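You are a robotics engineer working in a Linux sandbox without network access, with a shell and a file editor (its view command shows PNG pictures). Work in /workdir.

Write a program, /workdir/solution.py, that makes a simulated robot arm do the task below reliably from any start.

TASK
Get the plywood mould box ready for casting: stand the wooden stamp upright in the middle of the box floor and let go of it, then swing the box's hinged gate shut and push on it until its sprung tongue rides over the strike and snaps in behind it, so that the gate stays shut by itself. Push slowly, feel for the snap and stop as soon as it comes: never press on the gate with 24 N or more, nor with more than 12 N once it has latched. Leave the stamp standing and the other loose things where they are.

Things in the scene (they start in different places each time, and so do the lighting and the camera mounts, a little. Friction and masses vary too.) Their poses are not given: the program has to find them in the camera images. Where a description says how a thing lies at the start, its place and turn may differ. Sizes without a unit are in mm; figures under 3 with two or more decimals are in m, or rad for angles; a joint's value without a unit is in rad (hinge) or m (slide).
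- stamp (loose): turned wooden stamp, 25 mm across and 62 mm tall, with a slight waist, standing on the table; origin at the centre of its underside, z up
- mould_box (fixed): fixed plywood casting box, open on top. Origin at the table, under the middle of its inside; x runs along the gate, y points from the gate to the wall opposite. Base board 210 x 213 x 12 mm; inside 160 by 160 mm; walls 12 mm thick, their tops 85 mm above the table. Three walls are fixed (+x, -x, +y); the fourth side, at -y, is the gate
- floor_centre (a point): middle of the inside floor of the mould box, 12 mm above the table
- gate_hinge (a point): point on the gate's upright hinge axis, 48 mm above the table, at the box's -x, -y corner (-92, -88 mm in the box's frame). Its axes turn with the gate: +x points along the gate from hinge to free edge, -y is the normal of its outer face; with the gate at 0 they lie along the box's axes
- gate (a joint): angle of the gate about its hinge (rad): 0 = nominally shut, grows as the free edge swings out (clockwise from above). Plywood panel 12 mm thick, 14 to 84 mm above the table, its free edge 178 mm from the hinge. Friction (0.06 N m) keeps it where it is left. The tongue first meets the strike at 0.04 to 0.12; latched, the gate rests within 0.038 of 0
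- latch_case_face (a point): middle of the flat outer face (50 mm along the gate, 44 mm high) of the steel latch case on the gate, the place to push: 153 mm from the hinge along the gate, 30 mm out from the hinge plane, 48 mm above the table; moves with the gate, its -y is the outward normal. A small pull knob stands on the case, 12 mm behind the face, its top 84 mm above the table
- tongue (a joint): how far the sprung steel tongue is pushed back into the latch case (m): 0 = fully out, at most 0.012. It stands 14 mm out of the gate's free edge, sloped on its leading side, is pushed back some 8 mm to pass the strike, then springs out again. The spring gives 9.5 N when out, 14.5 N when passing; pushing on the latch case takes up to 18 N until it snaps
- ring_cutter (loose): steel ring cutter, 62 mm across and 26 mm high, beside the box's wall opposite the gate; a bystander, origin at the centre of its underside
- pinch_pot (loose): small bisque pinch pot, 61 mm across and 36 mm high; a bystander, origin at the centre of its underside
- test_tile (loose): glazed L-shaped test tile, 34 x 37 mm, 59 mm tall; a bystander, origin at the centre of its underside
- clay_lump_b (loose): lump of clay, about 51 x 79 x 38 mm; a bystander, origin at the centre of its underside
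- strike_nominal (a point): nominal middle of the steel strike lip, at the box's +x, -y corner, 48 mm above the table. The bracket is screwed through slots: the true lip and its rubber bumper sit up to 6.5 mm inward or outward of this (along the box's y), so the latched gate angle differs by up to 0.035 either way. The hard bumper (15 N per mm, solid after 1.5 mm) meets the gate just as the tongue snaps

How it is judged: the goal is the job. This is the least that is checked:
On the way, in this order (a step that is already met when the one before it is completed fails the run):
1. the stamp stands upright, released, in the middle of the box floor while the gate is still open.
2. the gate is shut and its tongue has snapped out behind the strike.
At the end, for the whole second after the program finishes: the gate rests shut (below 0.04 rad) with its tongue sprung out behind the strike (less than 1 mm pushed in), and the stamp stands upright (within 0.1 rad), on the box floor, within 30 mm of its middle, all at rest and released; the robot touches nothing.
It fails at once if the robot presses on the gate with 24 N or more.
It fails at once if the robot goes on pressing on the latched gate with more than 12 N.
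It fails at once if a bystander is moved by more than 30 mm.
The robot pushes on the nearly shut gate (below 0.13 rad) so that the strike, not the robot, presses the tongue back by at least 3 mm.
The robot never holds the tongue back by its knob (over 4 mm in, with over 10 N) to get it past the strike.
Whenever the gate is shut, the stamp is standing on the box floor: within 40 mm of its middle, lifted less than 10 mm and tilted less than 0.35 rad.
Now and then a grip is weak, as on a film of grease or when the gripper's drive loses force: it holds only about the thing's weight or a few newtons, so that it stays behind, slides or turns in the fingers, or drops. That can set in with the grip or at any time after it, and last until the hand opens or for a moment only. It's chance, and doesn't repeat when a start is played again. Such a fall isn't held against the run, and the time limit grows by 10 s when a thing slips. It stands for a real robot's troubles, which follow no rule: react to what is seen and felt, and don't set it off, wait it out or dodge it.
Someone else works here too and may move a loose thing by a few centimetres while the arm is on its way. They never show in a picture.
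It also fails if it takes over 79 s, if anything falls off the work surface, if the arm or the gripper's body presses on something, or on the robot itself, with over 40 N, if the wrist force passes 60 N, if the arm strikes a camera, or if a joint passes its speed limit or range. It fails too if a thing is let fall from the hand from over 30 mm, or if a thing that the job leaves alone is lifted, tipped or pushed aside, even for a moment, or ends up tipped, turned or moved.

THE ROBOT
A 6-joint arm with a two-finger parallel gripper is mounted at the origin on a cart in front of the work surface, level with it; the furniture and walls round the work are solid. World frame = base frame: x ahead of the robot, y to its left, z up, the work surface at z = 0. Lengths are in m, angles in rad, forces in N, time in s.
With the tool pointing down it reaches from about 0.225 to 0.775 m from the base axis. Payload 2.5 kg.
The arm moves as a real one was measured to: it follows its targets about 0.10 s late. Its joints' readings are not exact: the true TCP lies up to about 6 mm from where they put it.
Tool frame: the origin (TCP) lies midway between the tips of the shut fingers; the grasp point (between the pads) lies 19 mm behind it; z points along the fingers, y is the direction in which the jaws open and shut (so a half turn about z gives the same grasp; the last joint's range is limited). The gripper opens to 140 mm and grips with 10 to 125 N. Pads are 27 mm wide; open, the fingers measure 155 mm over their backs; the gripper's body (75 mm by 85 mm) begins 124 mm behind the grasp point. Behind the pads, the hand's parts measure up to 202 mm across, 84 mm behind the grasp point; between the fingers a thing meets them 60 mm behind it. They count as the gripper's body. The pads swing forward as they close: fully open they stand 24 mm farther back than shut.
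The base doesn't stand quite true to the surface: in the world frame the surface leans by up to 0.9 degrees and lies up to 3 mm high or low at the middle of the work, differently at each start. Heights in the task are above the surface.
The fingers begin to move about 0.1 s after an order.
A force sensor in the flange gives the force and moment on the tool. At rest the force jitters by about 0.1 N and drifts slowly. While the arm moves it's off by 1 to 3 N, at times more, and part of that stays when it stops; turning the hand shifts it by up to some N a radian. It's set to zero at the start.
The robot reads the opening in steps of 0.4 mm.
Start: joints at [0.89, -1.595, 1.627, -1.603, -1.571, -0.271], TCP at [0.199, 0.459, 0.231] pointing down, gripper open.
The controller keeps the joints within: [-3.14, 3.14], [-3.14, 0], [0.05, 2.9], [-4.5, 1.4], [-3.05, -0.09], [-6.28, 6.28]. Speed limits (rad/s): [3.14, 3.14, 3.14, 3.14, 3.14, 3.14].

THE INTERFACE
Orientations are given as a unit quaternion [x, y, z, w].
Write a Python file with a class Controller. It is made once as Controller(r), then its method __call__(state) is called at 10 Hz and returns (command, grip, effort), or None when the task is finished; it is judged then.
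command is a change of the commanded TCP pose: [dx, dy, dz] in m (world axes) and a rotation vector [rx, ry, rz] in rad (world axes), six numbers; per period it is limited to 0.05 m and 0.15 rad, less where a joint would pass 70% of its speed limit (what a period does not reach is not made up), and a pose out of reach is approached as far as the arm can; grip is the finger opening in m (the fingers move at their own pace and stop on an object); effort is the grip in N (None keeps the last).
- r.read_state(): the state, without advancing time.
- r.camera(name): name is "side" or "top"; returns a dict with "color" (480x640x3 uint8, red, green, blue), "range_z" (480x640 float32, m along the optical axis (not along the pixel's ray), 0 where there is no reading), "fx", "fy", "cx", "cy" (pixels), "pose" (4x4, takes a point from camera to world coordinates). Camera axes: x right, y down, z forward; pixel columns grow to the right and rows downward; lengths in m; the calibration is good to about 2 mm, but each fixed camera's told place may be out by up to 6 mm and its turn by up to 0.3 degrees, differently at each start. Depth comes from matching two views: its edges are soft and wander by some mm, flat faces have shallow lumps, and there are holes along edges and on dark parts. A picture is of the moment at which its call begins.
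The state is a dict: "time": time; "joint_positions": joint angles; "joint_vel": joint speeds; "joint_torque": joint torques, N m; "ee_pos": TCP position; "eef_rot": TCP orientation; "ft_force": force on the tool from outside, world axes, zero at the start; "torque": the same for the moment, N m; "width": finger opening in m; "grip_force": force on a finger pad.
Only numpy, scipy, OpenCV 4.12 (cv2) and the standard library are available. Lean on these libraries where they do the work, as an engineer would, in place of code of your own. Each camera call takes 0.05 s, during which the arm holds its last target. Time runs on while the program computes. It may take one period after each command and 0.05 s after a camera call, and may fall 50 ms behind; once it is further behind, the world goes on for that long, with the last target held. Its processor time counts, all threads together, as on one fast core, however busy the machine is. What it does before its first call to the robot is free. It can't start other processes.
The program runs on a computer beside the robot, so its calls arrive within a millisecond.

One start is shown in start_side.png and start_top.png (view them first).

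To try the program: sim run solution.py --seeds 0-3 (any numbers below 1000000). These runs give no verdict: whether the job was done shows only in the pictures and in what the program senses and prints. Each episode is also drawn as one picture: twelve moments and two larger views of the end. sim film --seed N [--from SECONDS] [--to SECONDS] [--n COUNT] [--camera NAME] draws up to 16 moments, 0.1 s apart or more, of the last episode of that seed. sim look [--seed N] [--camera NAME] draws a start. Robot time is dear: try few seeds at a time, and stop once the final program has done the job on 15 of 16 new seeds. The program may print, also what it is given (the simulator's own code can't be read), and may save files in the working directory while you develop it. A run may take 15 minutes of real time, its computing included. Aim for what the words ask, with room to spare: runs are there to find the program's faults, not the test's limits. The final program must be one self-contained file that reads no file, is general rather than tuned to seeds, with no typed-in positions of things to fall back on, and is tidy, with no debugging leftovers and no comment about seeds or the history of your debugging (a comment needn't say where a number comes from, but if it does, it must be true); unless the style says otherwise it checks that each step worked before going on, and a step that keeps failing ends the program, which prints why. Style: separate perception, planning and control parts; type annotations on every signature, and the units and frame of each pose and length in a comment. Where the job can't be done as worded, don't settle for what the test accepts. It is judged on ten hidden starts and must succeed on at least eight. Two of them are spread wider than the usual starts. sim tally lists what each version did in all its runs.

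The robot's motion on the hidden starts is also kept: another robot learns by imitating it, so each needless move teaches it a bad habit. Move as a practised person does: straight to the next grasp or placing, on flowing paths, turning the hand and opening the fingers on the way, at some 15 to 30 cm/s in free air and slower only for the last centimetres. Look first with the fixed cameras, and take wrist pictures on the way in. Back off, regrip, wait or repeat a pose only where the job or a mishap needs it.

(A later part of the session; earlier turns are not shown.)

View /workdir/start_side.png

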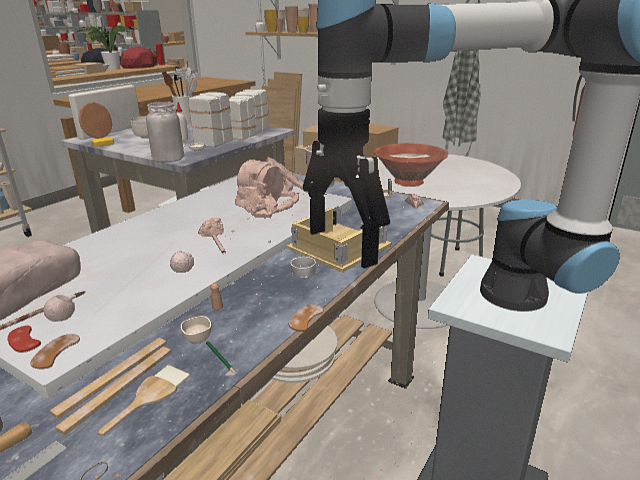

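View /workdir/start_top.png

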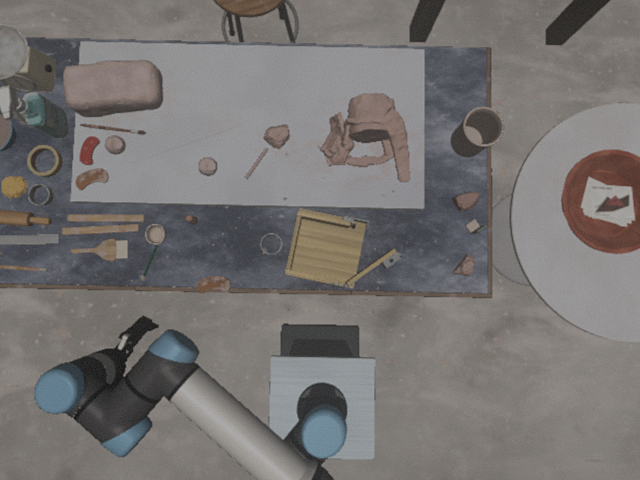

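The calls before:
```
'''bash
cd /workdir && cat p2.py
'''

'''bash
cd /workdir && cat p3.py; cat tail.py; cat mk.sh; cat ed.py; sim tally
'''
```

```text


# --------------------------------------------------------------------------------------------
# Planning
# --------------------------------------------------------------------------------------------

FREE_SPEED = 0.26  # m/s
NEAR_SPEED = 0.10  # m/s, among things
TOUCH_SPEED = 0.01  # m/s, where a contact is expected
TURN_SPEED = 1.1  # rad/s
CLEAR_HEIGHT = WALL_HEIGHT + 0.032  # m, at which fingertips and stamp cross the box's walls


@dataclass(frozen=True)
class Waypoint:
    """A corner of a path, and how it is reached."""

    pose: Pose
    speed: float = FREE_SPEED  # m/s on the way here
    opening: float | None = None  # m on arrival; None leaves the fingers as they are
    rounding: float = 0.0  # m before and after the corner over which it is rounded off


@dataclass(frozen=True)
class Transfer:
    """A way to take the stamp and put it down in the box."""

    grasp: Pose  # on closing the fingers
    opening: float  # m, before closing and after letting go
    release: Pose  # on letting go
    stands: bool  # whether the stamp is left upright


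def hand_rotation(jaw_heading: float, lean: float = 0.0) -> Rotation:
    """Fingers down, tool y level at `jaw_heading` (rad, world), then turned by `lean` (rad) about it."""
    return Rotation.from_euler("ZY", [jaw_heading - np.pi / 2, np.pi + lean])


def turn_between(first: Rotation, second: Rotation) -> float:
    """The angle (rad) from one orientation to another."""
    return float((second * first.inv()).magnitude())


@cache
def hand_points(opening: float) -> Array:
    """Points (m, tool) spread over the pads, linkage, body and wrist at `opening` (m)."""
    tip, inner = -pad_setback(opening), opening / 2
    knuckle = 0.062 + opening / 5
    blocks = [(PAD_HALF_WIDTH, (side * inner, side * (inner + thickness)), (tip - end, tip - start))
              for side in (1.0, -1.0) for thickness, start, end in ((PAD_THICKNESS, 0.0, 0.04), (0.012, 0.04, 0.069))]
    blocks += [(0.0175, (-inner - 0.033, inner + 0.033), (tip - 0.1, tip - 0.069)),
               (0.0175, (-knuckle, knuckle), (-0.185, tip - 0.1)),
               (0.0375, (-0.0425, 0.0425), (-0.25, -0.143)),
               (0.06, (-0.06, 0.06), (-0.4, -0.25))]
    points = []
    for half_width, ys, zs in blocks:
        spacing = 0.008 if half_width < 0.02 else 0.014
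        axes = [np.linspace(*ends, int(abs(ends[1] - ends[0]) / spacing) + 2)
                for ends in ((-half_width, half_width), ys, zs)]
        block = np.stack(np.meshgrid(*axes), axis=-1)
        shell = np.ones(block.shape[:3], bool)
        shell[1:-1, 1:-1, 1:-1] = False
        points.append(block[shell])
    return np.vstack(points)


class Planner:
    """Chooses grasps and lays paths, from what perception knows at the time of its making."""

    MARGINS = ((0.014, 0.0), (0.008, 0.7), (0.003, 3.0))  # room left (m), its cost (rad of turning)
    PUSH_HEIGHT = 0.036  # m, of the fingertips on the latch case

    def __init__(self, seen: Perception, hand: Pose, last_joint: float) -> None:
        """Map the obstacles for paths that start at `hand`, with the last joint at `last_joint` (rad)."""
        self.hand, self.last_joint = hand, last_joint
        self.table, self.box, self.stamp = seen.table, seen.box, seen.stamp
        cells, cell = HeightMap.cells, HeightMap.CELL
        # Depth reads thin things too low, so whatever shows at all is taken to be as high as a small pot.
        grid = cv2.medianBlur(seen.heights.grid, 3)
        things = np.where(grid > 0.009, np.maximum(grid, 0.03), 0.0).astype(np.float32)
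        cv2.circle(things, cells(seen.mapped_stamp.foot).tolist(), round(0.027 / cell), 0.0, cv2.FILLED)
        cv2.fillConvexPoly(things, cells(self.box.board(0.009)), 0.0)
        cv2.polylines(things, [cells(self.box.panels()[3])], False, 0.0, round(0.036 / cell))
        cv2.circle(things, cells(seen.ring).tolist(), round(RING_RADIUS / cell), RING_HEIGHT, 1)
        board = cv2.fillConvexPoly(np.zeros_like(things), cells(self.box.board(0.0)), FLOOR_HEIGHT)
        self.swollen = []  # obstacle heights (m) grown by each of MARGINS
        for margin, _ in self.MARGINS:
            disc = cv2.getStructuringElement(cv2.MORPH_ELLIPSE, (2 * round(margin / cell) + 1,) * 2)
            self.swollen.append(np.maximum(cv2.dilate(things + margin / 2 * (things > 0), disc), board))

    def transfer(self) -> Transfer:
        """The handiest way to get the stamp into the middle of the box.

        A fallen stamp is taken with a leaning hand, so that a quarter turn stands it up. Where there
        is no room for that, it is first laid down in the box in such a way that there is.
        """
        if self.stamp.standing:
            transfer = self._standing_up(self._standing_grasps())
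        else:
            transfer = self._standing_up(self._leaning_grasps()) or self._laying_down()
        if transfer is None:
            raise TaskFailure("there is no room for the hand to take the stamp where it is")
        return transfer

    def approach(self, transfer: Transfer) -> list[Waypoint]:
        """To a point behind the grasp, from where the fingers slide straight in."""
        hand, grasp = self.hand, transfer.grasp
        behind, entry = grasp.backed_off(0.11), grasp.backed_off(0.055)
        if self.stamp.standing and np.linalg.norm(hand.pos - behind) < 0.09:
            behind[2] = np.clip(hand.pos[2], entry[2], behind[2])
        return [*self._cross(hand, Pose(behind, grasp.rot), 0.0, transfer.opening),
                Waypoint(Pose(entry, grasp.rot), 0.2)]

    def slide_in(self, transfer: Transfer) -> list[Waypoint]:
        """The last stretch to the grasp; slow at the end if the fingertips come near the surface."""
        grasp = transfer.grasp
        if self.stamp.standing:
            return [Waypoint(grasp, NEAR_SPEED)]
        return [Waypoint(Pose(grasp.backed_off(0.012), grasp.rot), 0.06), Waypoint(grasp, TOUCH_SPEED)]

    def carry(self, transfer: Transfer) -> list[Waypoint]:
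        """From the grasp over the wall and down, slowing for the floor and ending a little below it."""
        grasp, release = transfer.grasp, transfer.release
        lifted = Pose(grasp.pos + 0.06 * UP, grasp.rot)
        hanging = self.table.height(release.pos) - FLOOR_HEIGHT
        above = Pose(self.table.point(release.pos, CLEAR_HEIGHT + hanging + 0.002), release.rot)
        down = [Waypoint(Pose(release.pos + height * UP, release.rot), speed)
                for height, speed in ((0.032, 0.2), (0.004, 0.055), (-0.005, TOUCH_SPEED))]
        return [Waypoint(lifted, 0.18, rounding=0.024), *self._cross(lifted, above, hanging, None), *down]

    def withdraw(self, hand: Pose, opening: float | None) -> list[Waypoint]:
        """Off the stamp along the fingers, and on up until they clear the walls, at `opening` (m) by then."""
        off = hand.backed_off(0.045 if self.table.height(hand.pos) < CLEAR_HEIGHT - 0.045 else 0.0)
        top = self.table.point(off, max(CLEAR_HEIGHT, self.table.height(off)))
        return [Waypoint(Pose(off, hand.rot), 0.18, rounding=0.02), Waypoint(Pose(top, hand.rot), opening=opening)]

    def push_rotation(self, hand: Rotation) -> Rotation:
        """The turn for the whole swing that is nearest `hand`: the fingers' edge faces the shut gate."""
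        turns = [hand_rotation(self.box.yaw + 0.05 + flip) for flip in (0.0, np.pi)]
        return min(turns, key=lambda turn: self._turning(hand, turn))

    def push_pose(self, angle: float, rot: Rotation) -> Pose:
        """The shut fingers' outer corner on the latch case, with the gate at `angle` (rad)."""
        corner = self.box.gate_to_world(LATCH_FACE + [PAD_THICKNESS, 0.0], angle)
        xy = corner - turn_2d(self.box.yaw) @ [PAD_THICKNESS, PAD_HALF_WIDTH]
        return Pose(self.table.point(xy, self.PUSH_HEIGHT), rot)

    def push_direction(self, rot: Rotation) -> Array:
        """Unit vector (world) along which the latch case moves while the tongue rides the strike."""
        return unit(self.push_pose(0.0, rot).pos - self.push_pose(np.mean(STRIKE_MET), rot).pos)

    def swing_start(self, rot: Rotation) -> float:
        """The angle (rad) along the gate's swing at which the fingers come down behind it."""
        angles = self.box.gate + np.array([0.15, 0.11, 0.07])
        costs = [self._crowding(self.push_pose(angle, rot), 0.0) for angle in angles]
        if not np.isfinite(min(costs)):
            raise TaskFailure("there is no room for the fingers behind the gate")
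        return float(angles[np.argmin(costs)])

    def to_gate(self, rot: Rotation) -> list[Waypoint]:
        """Over the gate to above the start of the swing, shutting the fingers on the way."""
        above = self.table.point(self.push_pose(self.swing_start(rot), rot).pos, CLEAR_HEIGHT)
        return [Waypoint(Pose(above, rot), opening=0.0)]

    def swing(self, rot: Rotation) -> list[Waypoint]:
        """Down behind the gate, gently onto it and round the hinge, to just before the tongue can meet the strike."""
        start, touched, end = self.swing_start(rot), self.box.gate - 0.08, STRIKE_MET[1] + 0.02
        path = [Waypoint(self.push_pose(start, rot), 0.18, rounding=0.02),
                Waypoint(self.push_pose(max(touched, end), rot), 0.06)]
        path += [Waypoint(self.push_pose(angle, rot), 0.15) for angle in np.arange(touched - 0.05, end + 0.03, -0.05)]
        return [*path, Waypoint(self.push_pose(end, rot), 0.06)]

    def creep(self, rot: Rotation) -> Waypoint:
        """Slowly on, to well past the last angle at which the tongue can meet the strike."""
        return Waypoint(self.push_pose(STRIKE_MET[0] - 0.11, rot), 0.016)

    def _standing_grasps(self) -> Iterator[tuple[Pose, float, float]]:
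        """Grasps from above, the stamp's weight hanging below the pads: pose, opening (m), penalty (rad)."""
        for heading in np.radians(np.arange(0, 360, 10)):
            rot = hand_rotation(heading)
            if turn_between(self.hand.rot, rot) < 1.7:
                for (opening, narrow), (height, shallow) in product(((0.06, 0.0), (0.042, 0.8)),
                                                                    ((0.03, 0.0), (0.042, 1.0))):
                    yield Pose(self.stamp.foot + height * UP, rot), opening, narrow + shallow

    def _grasps_across(self, leans: Sequence[float], places: Sequence[float],
                       gaps: Sequence[float]) -> Iterator[tuple[Pose, float, float]]:
        """Grasps across the lying stamp: pose, opening (m), penalty (rad).

        The hand leans towards its head by each of `leans` (degrees), and may also roll a little about
        it, away from a wall. The pads' lowest part is at each of `places` (m from its middle towards its
        head), each of `gaps` (m) above its underside there.
        """
        along = unit(self.stamp.axis * [1.0, 1.0, 0.0])
        rise = self.stamp.axis[2] + STAMP_DROOP
        for (opening, narrow), lean, roll, side in product(((0.05, 0.0), (0.036, 0.8)), np.radians(leans),
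                                                           (0.0, 0.17, -0.17), (1.0, -1.0)):
            rot = Rotation.from_rotvec(roll * along) * hand_rotation(self.stamp.heading + side * np.pi / 2, side * lean)
            for place, gap in product(places, gaps):
                offset = place * (along * np.sqrt(1.0 - rise ** 2) + rise * UP)
                pose = self._low_pose(rot, opening, STAMP_RADIUS * 1.7, offset, gap - 0.001 * bool(roll))
                yield pose, opening, narrow + 30.0 * abs(place) + 9.0 * abs(roll) + 200.0 * (gap - gaps[0])

    def _grasps_endwise(self) -> Iterator[tuple[Pose, float, float]]:
        """Grasps on foot and head, for a stamp that lies along a wall: pose, opening (m), penalty (rad)."""
        across = unit(np.cross(UP, self.stamp.axis))
        for opening, aside, flip in product((0.084, 0.076), (0.0, 0.004, -0.004, 0.007, -0.007), (0.0, np.pi)):
            pose = self._low_pose(hand_rotation(self.stamp.heading + flip), opening, STAMP_HEIGHT, aside * across, 0.004)
            yield pose, opening, 2.5 + 100.0 * abs(aside)

    def _low_pose(self, rot: Rotation, opening: float, shut: float, offset: Array, gap: float) -> Pose:
        """The pose with the fingertips `offset` (m, world) from the lying stamp's middle, as low as they may go.

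        They stay `gap` (m) above its underside while they close from `opening` to `shut` (m).
        """
        corners = rot.apply([[x * PAD_HALF_WIDTH, y * (width / 2 + PAD_THICKNESS), -pad_setback(width)]
                             for x, y, width in product((1, -1), (1, -1), (opening, shut))])
        edge = rot.apply([PAD_HALF_WIDTH, 0.0, 0.0])
        lower_edge = -edge * np.sign(edge[2]) if abs(edge[2]) > 0.002 else np.zeros(3)
        xy = (self.stamp.middle + offset - lower_edge)[:2]
        return Pose(np.append(xy, self.stamp.middle[2] + offset[2] - LYING_HEIGHT + gap - corners[:, 2].min()), rot)

    def _leaning_grasps(self) -> Iterator[tuple[Pose, float, float]]:
        """The grasps across the lying stamp from which it can be stood up."""
        return self._grasps_across((45, 40, 52), (0.0, -0.008, 0.008), (0.003,))

    def _ranked(self, grasps: Iterable[tuple[Pose, float, float]]) -> list[tuple[Pose, float]]:
        """The possible grasps (pose, opening in m), those with least turning and most room first."""
        costs = [(penalty + self._cost(self.hand, pose, opening), pose, opening) for pose, opening, penalty in grasps]
        return [option[1:] for option in sorted(costs, key=lambda option: option[0]) if np.isfinite(option[0])]

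    def _releases(self, grasp: Pose, opening: float, goals: Iterable[tuple[Rotation, Array]]) -> list[Pose]:
        """Possible poses, best first, that turn the held stamp by a goal's turn and put its foot there (m, world)."""
        poses = [Pose(foot + turn.apply(grasp.pos - self.stamp.foot), turn * grasp.rot) for turn, foot in goals]
        costs = [self._cost(grasp, pose, opening) + 0.9 * turn_between(pose.rot, self.push_rotation(pose.rot))
                 for pose in poses]
        return [poses[i] for i in np.argsort(costs) if np.isfinite(costs[i])]

    def _standing_up(self, grasps: Iterable[tuple[Pose, float, float]]) -> Transfer | None:
        """The best of `grasps` from which the stamp can be stood in the middle of the box, if any."""
        middle = self.table.point(self.box.centre, FLOOR_HEIGHT)
        righting = Rotation.align_vectors([UP], [self.stamp.axis])[0]
        goals = [(Rotation.from_rotvec(spin * UP) * righting, middle) for spin in np.radians(np.arange(0, 360, 15))]
        for grasp, opening in self._ranked(grasps):
            if releases := self._releases(grasp, opening, goals):
                return Transfer(grasp, opening, releases[0], True)
        return None

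    def _laying_down(self) -> Transfer | None:
        """A way to lay the fallen stamp in the box so that a leaning hand has room to take it, if any."""
        goals = []
        for heading in self.box.yaw + np.radians(np.arange(0, 360, 15)):
            spot = self.box.centre - 0.018 * turn_2d(heading)[:, 0]
            later = copy(self)
            later.stamp = Stamp.lying(self.table.point(spot, FLOOR_HEIGHT), heading)
            if any(penalty < 0.3 and self._reachable(pose, pose) and self._crowding(pose, opening) < 1.0
                   for pose, opening, penalty in later._leaning_grasps()):
                turn = Rotation.align_vectors([later.stamp.axis, UP], [self.stamp.axis, UP], [np.inf, 1.0])[0]
                goals.append((turn, later.stamp.foot))
        grasps = (*self._grasps_across((0, 20, -20), (0.0, -0.012, 0.012, -0.022, 0.022), (0.003, 0.0055)),
                  *self._grasps_endwise())
        for grasp, opening in self._ranked(grasps):
            if releases := self._releases(grasp, opening, goals):
                return Transfer(grasp, opening, releases[0], False)
        return None

    def _cost(self, start: Pose, end: Pose, opening: float) -> float:
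        """Turning (rad) from `start` to `end`, plus the penalty for crowding there at `opening` (m)."""
        if not self._reachable(start, end):
            return np.inf
        return self._turning(start.rot, end.rot) + self._crowding(end, opening)

    def _turning(self, start: Rotation, end: Rotation) -> float:
        """The turn (rad) from `start` to `end`, plus a penalty if it winds the last joint towards its stop."""
        first, second = (self.hand.rot.inv() * start).as_rotvec(), (start.inv() * end).as_rotvec()
        wound = abs(self.last_joint + first[2] + second[2])
        return float(np.linalg.norm(second)) + 3.0 * max(0.0, wound - 3.8) if wound < 5.5 else np.inf

    def _cross(self, start: Pose, end: Pose, hanging: float, opening: float | None) -> list[Waypoint]:
        """From `start` to `end`, straight but for rising over the box; a load hangs `hanging` (m) below."""
        shares = np.linspace(0.0, 1.0, 41)
        line = start.pos + shares[:, None] * (end.pos - start.pos)
        over_box = np.flatnonzero((self.box.panel_distance(line[:, :2]) < 0.055) | self.box.over_board(line))
        path = []
        for i in sorted(set(over_box[[0, -1]])) if len(over_box) else ():
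            if self.table.height(line[i]) < CLEAR_HEIGHT + hanging:
                rot = Slerp([0.0, 1.0], Rotation.concatenate([start.rot, end.rot]))(shares[i])
                path.append(Waypoint(Pose(self.table.point(line[i], CLEAR_HEIGHT + hanging), rot), rounding=0.04))
        return [*path, Waypoint(end, opening=opening, rounding=0.045)]

    def _crowding(self, pose: Pose, opening: float) -> float:
        """Penalty (rad of turning) for how near the hand at `opening` (m) is to obstacles; infinite on touching."""
        points = pose.to_world(hand_points(opening))
        cols, rows = HeightMap.cells(points).T
        heights = self.table.height(points)
        low = heights < WALL_HEIGHT + self.MARGINS[0][0]
        beside = self.box.panel_distance(points[low, :2]) - WALL_THICKNESS / 2
        room = np.maximum(beside, 2.0 * (heights[low] - WALL_HEIGHT)).min(initial=np.inf)
        for (margin, penalty), swollen in zip(self.MARGINS, self.swollen):
            if room > margin and (heights > swollen[rows, cols]).all():
                return penalty
        return np.inf

    @staticmethod
    def _reachable(start: Pose, end: Pose) -> bool:
        """Whether the wrist keeps off the table and the arm's column, and within its stretch, on the way to `end`."""
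        shares = np.array([0.5, 0.75, 1.0])
        turns = Rotation.from_rotvec(shares[:, None] * (end.rot * start.rot.inv()).as_rotvec()) * start.rot
        fingers = turns.apply(UP)
        wrists = start.pos + shares[:, None] * (end.pos - start.pos) - WRIST_BEHIND_TCP * fingers
        radii = np.linalg.norm(wrists[:, :2], axis=1)
        least = 0.28 + 0.11 * np.linalg.norm(fingers[:, :2], axis=1)  # m; a leaning hand folds the arm more
        return bool((radii > least).all() and radii.max() < 0.76 and wrists[:, 2].min() > 0.2)


def sample_path(start: Waypoint, path: Sequence[Waypoint]) -> list[tuple[Pose, float]]:
    """The pose and opening (m) for each control period along `path`, its corners rounded."""
    corners = [start, *path]
    places = np.array([corner.pose.pos for corner in corners])
    turns = Rotation.concatenate([corner.pose.rot for corner in corners])
    lengths = np.linalg.norm(np.diff(places, axis=0), axis=1) + 1e-9
    durations = np.maximum(lengths / [corner.speed for corner in path],
                           (turns[1:] * turns[:-1].inv()).magnitude() / TURN_SPEED)
    knots = np.concatenate([[0.0], np.cumsum(durations)])
    times = np.linspace(0.0, knots[-1], max(1, round(knots[-1] / PERIOD)) + 1)[1:]
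    points = np.column_stack([np.interp(times, knots, column) for column in places.T])
    velocities = np.diff(places, axis=0) / durations[:, None]
    for i in range(1, len(path)):
        legs = slice(i - 1, i + 1)
        half = np.min(np.minimum(corners[i].rounding / lengths[legs], 0.5) * durations[legs])
        if half > 0.0:
            bend = np.maximum(half - np.abs(times - knots[i]), 0.0) ** 2 / (4 * half)
            points += bend[:, None] * (velocities[i] - velocities[i - 1])
    openings = [start.opening]
    for corner in path:
        openings.append(openings[-1] if corner.opening is None else corner.opening)
    rotations = Slerp(knots, turns)(times)
    return [(Pose(point, rotations[i]), float(np.interp(times[i], knots, openings))) for i, point in enumerate(points)]
```

```text


# --------------------------------------------------------------------------------------------
# Control
# --------------------------------------------------------------------------------------------


class Arm:
    """Turns paths into one command per period. Paths given one after another flow into each other."""

    SMOOTHING = np.array([1.0, 2.0, 2.0, 1.0]) / 6.0  # weights of the last path samples
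    EFFORT = 15.0  # N

    def __init__(self, state: State) -> None:
        """Start at rest in the pose of `state`."""
        self.state = state
        self.target = self.pose  # the pose last commanded
        self.opening = float(state["width"])  # m, last commanded
        self.recent = deque([self.target] * len(self.SMOOTHING), maxlen=len(self.SMOOTHING))
        self.forces: deque[Array] = deque([state["ft_force"]], maxlen=7)
        self.force_zero = np.zeros(3)  # N, world

    @property
    def pose(self) -> Pose:
        """The measured TCP pose."""
        return Pose(np.asarray(self.state["ee_pos"]), Rotation.from_quat(self.state["eef_rot"]))

    @property
    def heading_for(self) -> Pose:
        """The latest path sample, from which the next path starts."""
        return self.recent[-1]

    @property
    def force(self) -> Array:
        """Force on the tool (N, world) since the last `tare`."""
        return self.state["ft_force"] - self.force_zero

    def sense(self, state: State) -> None:
        """Take in this period's state."""
        self.state = state
        self.forces.append(state["ft_force"])

    def tare(self) -> None:
        """Take the readings of about half a second ago as zero: the sensor drifts, but a contact is sudden."""
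        self.force_zero = np.mean(list(self.forces)[:4], axis=0)

    def sudden_force(self) -> Array:
        """The force (N, world) that has come on within the last half second."""
        self.tare()
        return self.force

    def plot(self, path: Sequence[Waypoint]) -> list[tuple[Pose, float]]:
        """The samples of `path`, carrying on from the present one."""
        return sample_path(Waypoint(self.heading_for, opening=self.opening), path)

    def step(self, pose: Pose, opening: float) -> Steps:
        """One period towards the path sample `pose`, at `opening` (m)."""
        self.recent.append(pose)
        self.opening = opening
        yield self._command(Pose(self.SMOOTHING @ [sample.pos for sample in self.recent],
                                 Rotation.concatenate([sample.rot for sample in self.recent]).mean(self.SMOOTHING)))

    def jump(self, pose: Pose, opening: float | None = None) -> Steps:
        """One period straight to `pose`, dropping whatever motion was under way; `opening` is in m."""
        self.recent.extend([pose] * len(self.SMOOTHING))
        yield from self.step(pose, self.opening if opening is None else opening)

    def follow(self, path: Sequence[Waypoint], until: Callable[[], bool] = bool, stop: bool = False) -> Steps:
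        """Move along `path`, and come to rest if `stop`. Returns True at once when `until` holds."""
        samples = self.plot(path)
        for pose, opening in samples + samples[-1:] * (len(self.SMOOTHING) - 1 if stop else 0):
            yield from self.step(pose, opening)
            if until():
                return True
        return False

    def come_to_rest(self) -> Steps:
        """Let the motion under way run out."""
        for _ in self.SMOOTHING:
            yield from self.step(self.heading_for, self.opening)

    def set_fingers(self, opening: float) -> Steps:
        """Move the fingers towards `opening` (m), until they are there or stop on something."""
        for period in range(25):
            before = self.state["width"]
            yield from self.step(self.heading_for, opening)
            width = self.state["width"]
            if abs(width - opening) < 0.004 or period >= 2 and abs(width - before) < 0.0005:
                return

    def _command(self, pose: Pose) -> Command:
        """The command that moves the target to `pose`."""
        change = np.concatenate([pose.pos - self.target.pos, (pose.rot * self.target.rot.inv()).as_rotvec()])
        self.target = pose
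        return change, self.opening, self.EFFORT


class Controller:
    """Runs the job step by step, checking each step and repeating it after a mishap."""

    STAMP_TRIES = 5
    HELD_WIDTH = 0.014  # m, the least finger opening with the stamp in the hand
    WEAK_GRIP = 4.5  # N on a pad
    BUMP_FORCE = 9.0  # N, a contact where none was planned
    FLOOR_FORCE = 3.0  # N
    PLACING_TOLERANCE = 0.02  # m from the middle of the floor

    LATCH_TRIES = 3
    STRIKE_FORCE = 4.0  # N, well above the hinge's friction and below the tongue's spring
    SNAP_DROP = 4.0  # N below the peak so far
    PUSH_LIMIT = 21.5  # N
    RIDE_LENGTH = (0.005, 0.018)  # m of push from meeting the strike: the least and the most before a snap
    SIDEWAYS_GIVE = np.array([2e-5, 2e-5, 0.6e-5])  # m per N and period, world

    seen: Perception  # made at the start of the job

    def __init__(self, r: Any) -> None:
        """`r` is the robot's interface."""
        self.arm = Arm(r.read_state())
        self.home = self.arm.pose  # leaves both cameras a clear view
        self.job = self._job(r.camera)

    def __call__(self, state: State) -> Command | None:
        """The next command, or None when the job is over."""
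        self.arm.sense(state)
        try:
            return next(self.job, None)
        except TaskFailure as failure:
            print(f"Stopped at {state['time']:.1f} s: {failure}.")
            return None

    def _job(self, camera: Callable[[str], dict[str, Any]]) -> Steps:
        """The whole job."""
        self.seen = Perception(camera, self.arm.pose, self.arm.opening)
        for _ in range(self.STAMP_TRIES):
            if (yield from self._move_stamp()):
                yield from self._go_to_gate()
                if self.seen.find_stamp() and self._stamp_placed():
                    break
            yield from self._look_for_stamp()
            if self._stamp_placed():
                yield from self._go_to_gate()
                break
        else:
            raise TaskFailure(f"the stamp did not get to stand in the box in {self.STAMP_TRIES} tries")
        yield from self._shut_gate()
        print("The stamp stands in the box and the gate is latched.")

    def _planner(self) -> Planner:
        """A planner for the scene as last seen and the arm as it is now."""
        return Planner(self.seen, self.arm.heading_for, float(self.arm.state["joint_positions"][5]))

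    def _note(self, event: str) -> None:
        """Report something that calls for a change of plan."""
        print(f"At {self.arm.state['time']:.1f} s {event}.")

    def _holding(self) -> bool:
        """Whether the fingers, told to shut, are stopped by the stamp."""
        return self.arm.state["width"] > self.HELD_WIDTH

    def _bumped(self) -> bool:
        """Whether the hand has just run into something."""
        return bool(np.linalg.norm(self.arm.sudden_force()) > self.BUMP_FORCE)

    def _blocked(self) -> bool:
        """Whether the hand has run into something for two readings running, which a mere tap does not last."""
        return self._bumped() and bool(np.linalg.norm(self.arm.forces[-2] - self.arm.force_zero) > self.BUMP_FORCE / 2)

    def _stamp_placed(self) -> bool:
        """Whether the stamp was last seen standing in the middle of the box."""
        stamp, box = self.seen.stamp, self.seen.box
        return stamp.standing and bool(np.linalg.norm(stamp.foot[:2] - box.centre) < self.PLACING_TOLERANCE)

    def _move_stamp(self) -> Steps:
        """Take the stamp and put it in the box. Returns whether it was let go of there, upright."""
        arm = self.arm
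        planner, transfer = yield from self._reach_for_stamp()
        delivered = transfer is not None and (yield from self._carry(planner, transfer))
        yield from arm.follow(planner.withdraw(arm.heading_for, transfer and transfer.opening))
        return delivered and transfer.stands

    def _reach_for_stamp(self) -> Steps:
        """Put the open fingers round the stamp, watching it on the way.

        Returns the planner last used and its transfer, which is None if the fingers did not get there.
        """
        arm, seen = self.arm, self.seen
        planner = self._planner()
        transfer = planner.transfer()
        samples = deque(arm.plot(planner.approach(transfer)))
        while samples:
            yield from arm.step(*samples.popleft())
            if seen.can_follow and len(samples) in (0, 5):
                if not seen.follow_stamp():
                    self._note("the stamp is no longer where it was")
                    return planner, None
                if np.linalg.norm(seen.stamp.foot - planner.stamp.foot) > 0.005:
                    self._note("the stamp has been moved")
                    planner = self._planner()
                    transfer = planner.transfer()
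                    samples = deque(arm.plot(planner.approach(transfer)))
        if (yield from arm.follow(planner.slide_in(transfer), self._bumped, stop=True)):
            short = np.linalg.norm(arm.pose.pos - transfer.grasp.pos)
            yield from arm.jump(Pose(arm.pose.pos + 0.002 * UP, arm.target.rot))
            if short > 0.006:
                self._note("the fingers ran into something")
                return planner, None
        return planner, transfer

    def _carry(self, planner: Planner, transfer: Transfer) -> Steps:
        """Grip the stamp, carry it down onto the box floor and let go. Returns whether it got there."""
        arm = self.arm

        def lost_or_down(at: Pose) -> bool:
            """Whether the stamp has left the fingers, or has met the surface while being lowered to `at`."""
            lowering = np.linalg.norm(arm.pose.pos - at.pos) < 0.04 and arm.target.pos[2] < arm.pose.pos[2]
            return not self._holding() or bool(lowering and arm.sudden_force()[2] > self.FLOOR_FORCE)

        def weak_at_lift_off() -> bool:
            """Whether the pads have lost their force while the stamp can still be put straight back."""
            return bool(arm.state["grip_force"] < self.WEAK_GRIP and arm.pose.pos[2] - transfer.grasp.pos[2] < 0.02
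                        and np.linalg.norm(arm.pose.pos[:2] - transfer.grasp.pos[:2]) < 0.003)

        yield from arm.set_fingers(0.0)
        if self._holding() and not weak_at_lift_off():
            yield from arm.follow(planner.carry(transfer),
                                  lambda: lost_or_down(transfer.release) or weak_at_lift_off(), stop=True)
        weak = self._holding() and weak_at_lift_off()
        if weak:
            self._note("the grip is weak")
            yield from arm.jump(Pose(arm.pose.pos, transfer.grasp.rot))
            yield from arm.follow([Waypoint(transfer.grasp, 0.05)], lambda: lost_or_down(transfer.grasp), stop=True)
        if not self._holding():
            self._note("the stamp is not in the fingers")
            return False
        yield from arm.jump(arm.pose, transfer.opening)
        yield from arm.set_fingers(transfer.opening)
        return not weak

    def _look_for_stamp(self) -> Steps:
        """Find the stamp at rest, moving the arm out of the view as far as need be."""
        arm, seen = self.arm, self.seen
        yield from arm.come_to_rest()
        if seen.can_follow and seen.follow_stamp():
            return
        way_home = deque(arm.plot([Waypoint(self.home)]))
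        last, misses = None, 0
        for _ in range(30):
            if seen.find_stamp():
                if last is not None and np.linalg.norm((seen.stamp.middle - last.middle)[:2]) < 0.002:
                    return
                last = seen.stamp
                yield from arm.come_to_rest()
            elif way_home:
                for _ in range(min(4, len(way_home))):
                    yield from arm.step(*way_home.popleft())
            elif misses < 5:
                misses += 1
                yield from arm.come_to_rest()
            else:
                raise TaskFailure("the stamp is lost from view")
        raise TaskFailure("the stamp does not come to rest")

    def _go_to_gate(self) -> Steps:
        """Move to above the place behind the gate, which also uncovers the box."""
        planner = self._planner()
        yield from self.arm.follow(planner.to_gate(planner.push_rotation(self.arm.heading_for.rot)))

    def _shut_gate(self) -> Steps:
        """Swing the gate to, press it home and leave it."""
        arm, planner = self.arm, self._planner()
        rot = planner.push_rotation(arm.heading_for.rot)
        inward = planner.push_direction(rot)
        if (yield from arm.follow(planner.swing(rot), self._blocked)):
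            trouble = "the fingers were stopped before the gate came near the strike"
            yield from arm.jump(arm.pose)
        else:
            trouble = yield from self._latch(planner.creep(rot), inward)
        away = arm.target.pos - 0.01 * inward
        yield from arm.follow([Waypoint(Pose(away, rot), 0.08),
                               Waypoint(Pose(away - 0.015 * inward + 0.06 * UP, rot), 0.18)], stop=True)
        if trouble:
            raise TaskFailure(trouble)

    def _latch(self, creep: Waypoint, inward: Array) -> Steps:
        """Feel for the strike along `creep` and press along `inward` (world). Returns the trouble, or None.

        After a push without a clear snap the fingers draw back and feel again: a latched gate stays
        ahead of them, any other has sprung back.
        """
        arm = self.arm
        ridden_far = False
        for _ in range(self.LATCH_TRIES):
            if not (yield from arm.follow([creep], lambda: -arm.sudden_force() @ inward > self.STRIKE_FORCE, True)):
                return None if ridden_far else "the fingers did not feel the tongue meet the strike"
            strike = arm.pose.pos  # m, world
            if (yield from self._press(strike, inward)):
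                return None
            self._note("no clear snap was felt")
            if (arm.pose.pos - strike) @ inward > self.RIDE_LENGTH[0]:
                ridden_far = True
                creep = replace(creep, pose=Pose(arm.pose.pos - 0.002 * inward, creep.pose.rot))
            yield from arm.follow([Waypoint(Pose(strike - 0.008 * inward, creep.pose.rot), 0.03)], stop=True)
        return f"the gate did not latch in {self.LATCH_TRIES} tries"

    def _press(self, strike: Array, inward: Array) -> Steps:
        """Push along `inward` from `strike` (m, world), easing off at the snap. Returns whether that was clear.

        The fingers give way to sideways forces, which would only add friction to the push.
        """
        arm = self.arm
        peak = 0.0  # N
        while True:
            push, ridden = -arm.force @ inward, (arm.pose.pos - strike) @ inward  # N, m
            peak = max(peak, push)
            if (push < peak - self.SNAP_DROP or np.linalg.norm(arm.force) > self.PUSH_LIMIT
                    or (arm.target.pos - strike) @ inward > self.RIDE_LENGTH[1]):
                break
            speed = 0.005 if ridden < self.RIDE_LENGTH[0] else 0.0025  # m/s
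            give = (arm.force + push * inward) * self.SIDEWAYS_GIVE
            yield from arm.jump(Pose(arm.target.pos + inward * speed * PERIOD + give, arm.target.rot))
        yield from arm.jump(Pose(arm.target.pos - 0.002 * inward, arm.target.rot))
        return bool(-arm.force @ inward < peak / 3 and ridden > self.RIDE_LENGTH[0])


import pickle, time
_tr=Planner.transfer
def _t(p):
    T=_tr(p)
    if not p.stamp.standing or p.box.over_board(p.stamp.foot): print('  plan: standing',p.stamp.standing,'at',(p.box.from_world(p.stamp.middle)*1e3).round(),'hd %.0f'%np.degrees(p.stamp.heading-p.box.yaw),'stands',T.stands,'open',T.opening,'tilt %.0f'%np.degrees(np.arccos(min(1,-T.grasp.rot.apply(UP)[2]))))
    return T
Planner.transfer=_t
_Base = Controller
class Controller(_Base):
    def __init__(s, r):
        s.log=[]; s.shots=[]; s.r=r; s.notes=[]
        class R:
            read_state=staticmethod(r.read_state)
            @staticmethod
            def camera(n):
                st=r.read_state(); c=r.camera(n); s.shots.append((n,st,c)); return c
        super().__init__(R)
    def __call__(s, st):
        t=time.process_time()
        try:
            c=super().__call__(st)
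        except Exception:
            import traceback; traceback.print_exc(); print(traceback.format_exc()); c=None
        g=s.job; names=[]
        while g is not None and getattr(g,'gi_frame',None) is not None:
            names.append(g.gi_code.co_name); g=g.gi_yieldfrom
        s.log.append((st,s.arm.target.pos,s.arm.opening,'/'.join(names[1:]),time.process_time()-t))
        if c is None or st['time']>76 and st['time']<76.12:
            for n in('top','side'): s.shots.append((n,st,s.r.camera(n)))
            P=s.seen; name='data/r_%.4f.pkl'%s.shots[0][2]['pose'][0,3]
            print(name,'stamp off centre',((P.stamp.foot[:2]-P.box.centre)*1e3).round(1),'gate %.2f yaw %.2f'%(P.box.gate,P.box.yaw))
            pr=[l for l in s.log if '_press' in l[3]]
            if pr:
                z=s.log[s.log.index(pr[0]) if False else [id(x) for x in s.log].index(id(pr[0]))-4][0]['ft_force']; k=[id(x) for x in s.log].index(id(pr[-1]))
                print('press peak %.1f after'%max(np.linalg.norm(l[0]['ft_force']-z) for l in pr),[round(float(np.linalg.norm(l[0]['ft_force']-z)),1) for l in s.log[k+1:k+5]],'ride %.1f'%(1e3*np.linalg.norm(pr[-1][0]['ee_pos']-pr[0][0]['ee_pos'])),'t %.1f-%.1f'%(pr[0][0]['time'],pr[-1][0]['time']))
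            h=[l for l in s.log if l[2]==0 and l[3].startswith('_move_stamp/_carry/follow')]
            if h: print('carry width',sorted(set(round(l[0]['width']*1e3,1) for l in h)),'grip %.1f-%.1f'%(min(l[0]['grip_force'] for l in h),max(l[0]['grip_force'] for l in h)))
            pickle.dump(dict(log=s.log,shots=s.shots,shifts=P.shifts,box=(P.box.centre,P.box.yaw,P.box.gate),table=(P.table.slope,P.table.level)),open(name,'wb'))
        return c
cat p1.py p2.py p3.py > solution.py; cat solution.py tail.py > dev.py
cat dev.py drop.py > devdrop.py
def sub(s,a,b):
    assert s.count(a)==1,(s.count(a),a);return s.replace(a,b)
def between(s,a,b,new):
    i=s.index(a);j=s.index(b,i) if b else len(s);return s[:i]+new+s[j:]
version 1, probe.py: 8 runs, on seeds 0-7; peak wrist force 0 N, highest fall 0 mm, largest shift of a thing to be left alone 0 mm
version 2, dev.py: 1 runs, on seeds 0; peak wrist force 31 N, highest fall 0 mm, largest shift of a thing to be left alone 0 mm
version 3, dev.py: 2 runs, on seeds 0-1; peak wrist force 31 N, highest fall 0 mm, largest shift of a thing to be left alone 0 mm
version 4, dev.py: 6 runs, on seeds 2-7; peak wrist force 27 N, highest fall 0 mm, largest shift of a thing to be left alone 0 mm
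version 5, dev.py: 8 runs, on seeds 3,8-14; peak wrist force 26 N, highest fall 0 mm, largest shift of a thing to be left alone 0 mm
version 6, devdrop.py: 5 runs, on seeds 0-4; peak wrist force 30 N, highest fall 72 mm, largest shift of a thing to be left alone 1 mm
version 7, devdrop.py: 5 runs, on seeds 2-3,5-7; peak wrist force 17 N, highest fall 71 mm, largest shift of a thing to be left alone 2 mm
version 8, devdrop.py: 4 runs, on seeds 2-3,6-7; peak wrist force 33 N, highest fall 81 mm, largest shift of a thing to be left alone 2 mm
version 9, devdrop.py: 5 runs, on seeds 0-2,4-5; peak wrist force 28 N, highest fall 60 mm, largest shift of a thing to be left alone 2 mm
The program as it stands hasn't run.
```

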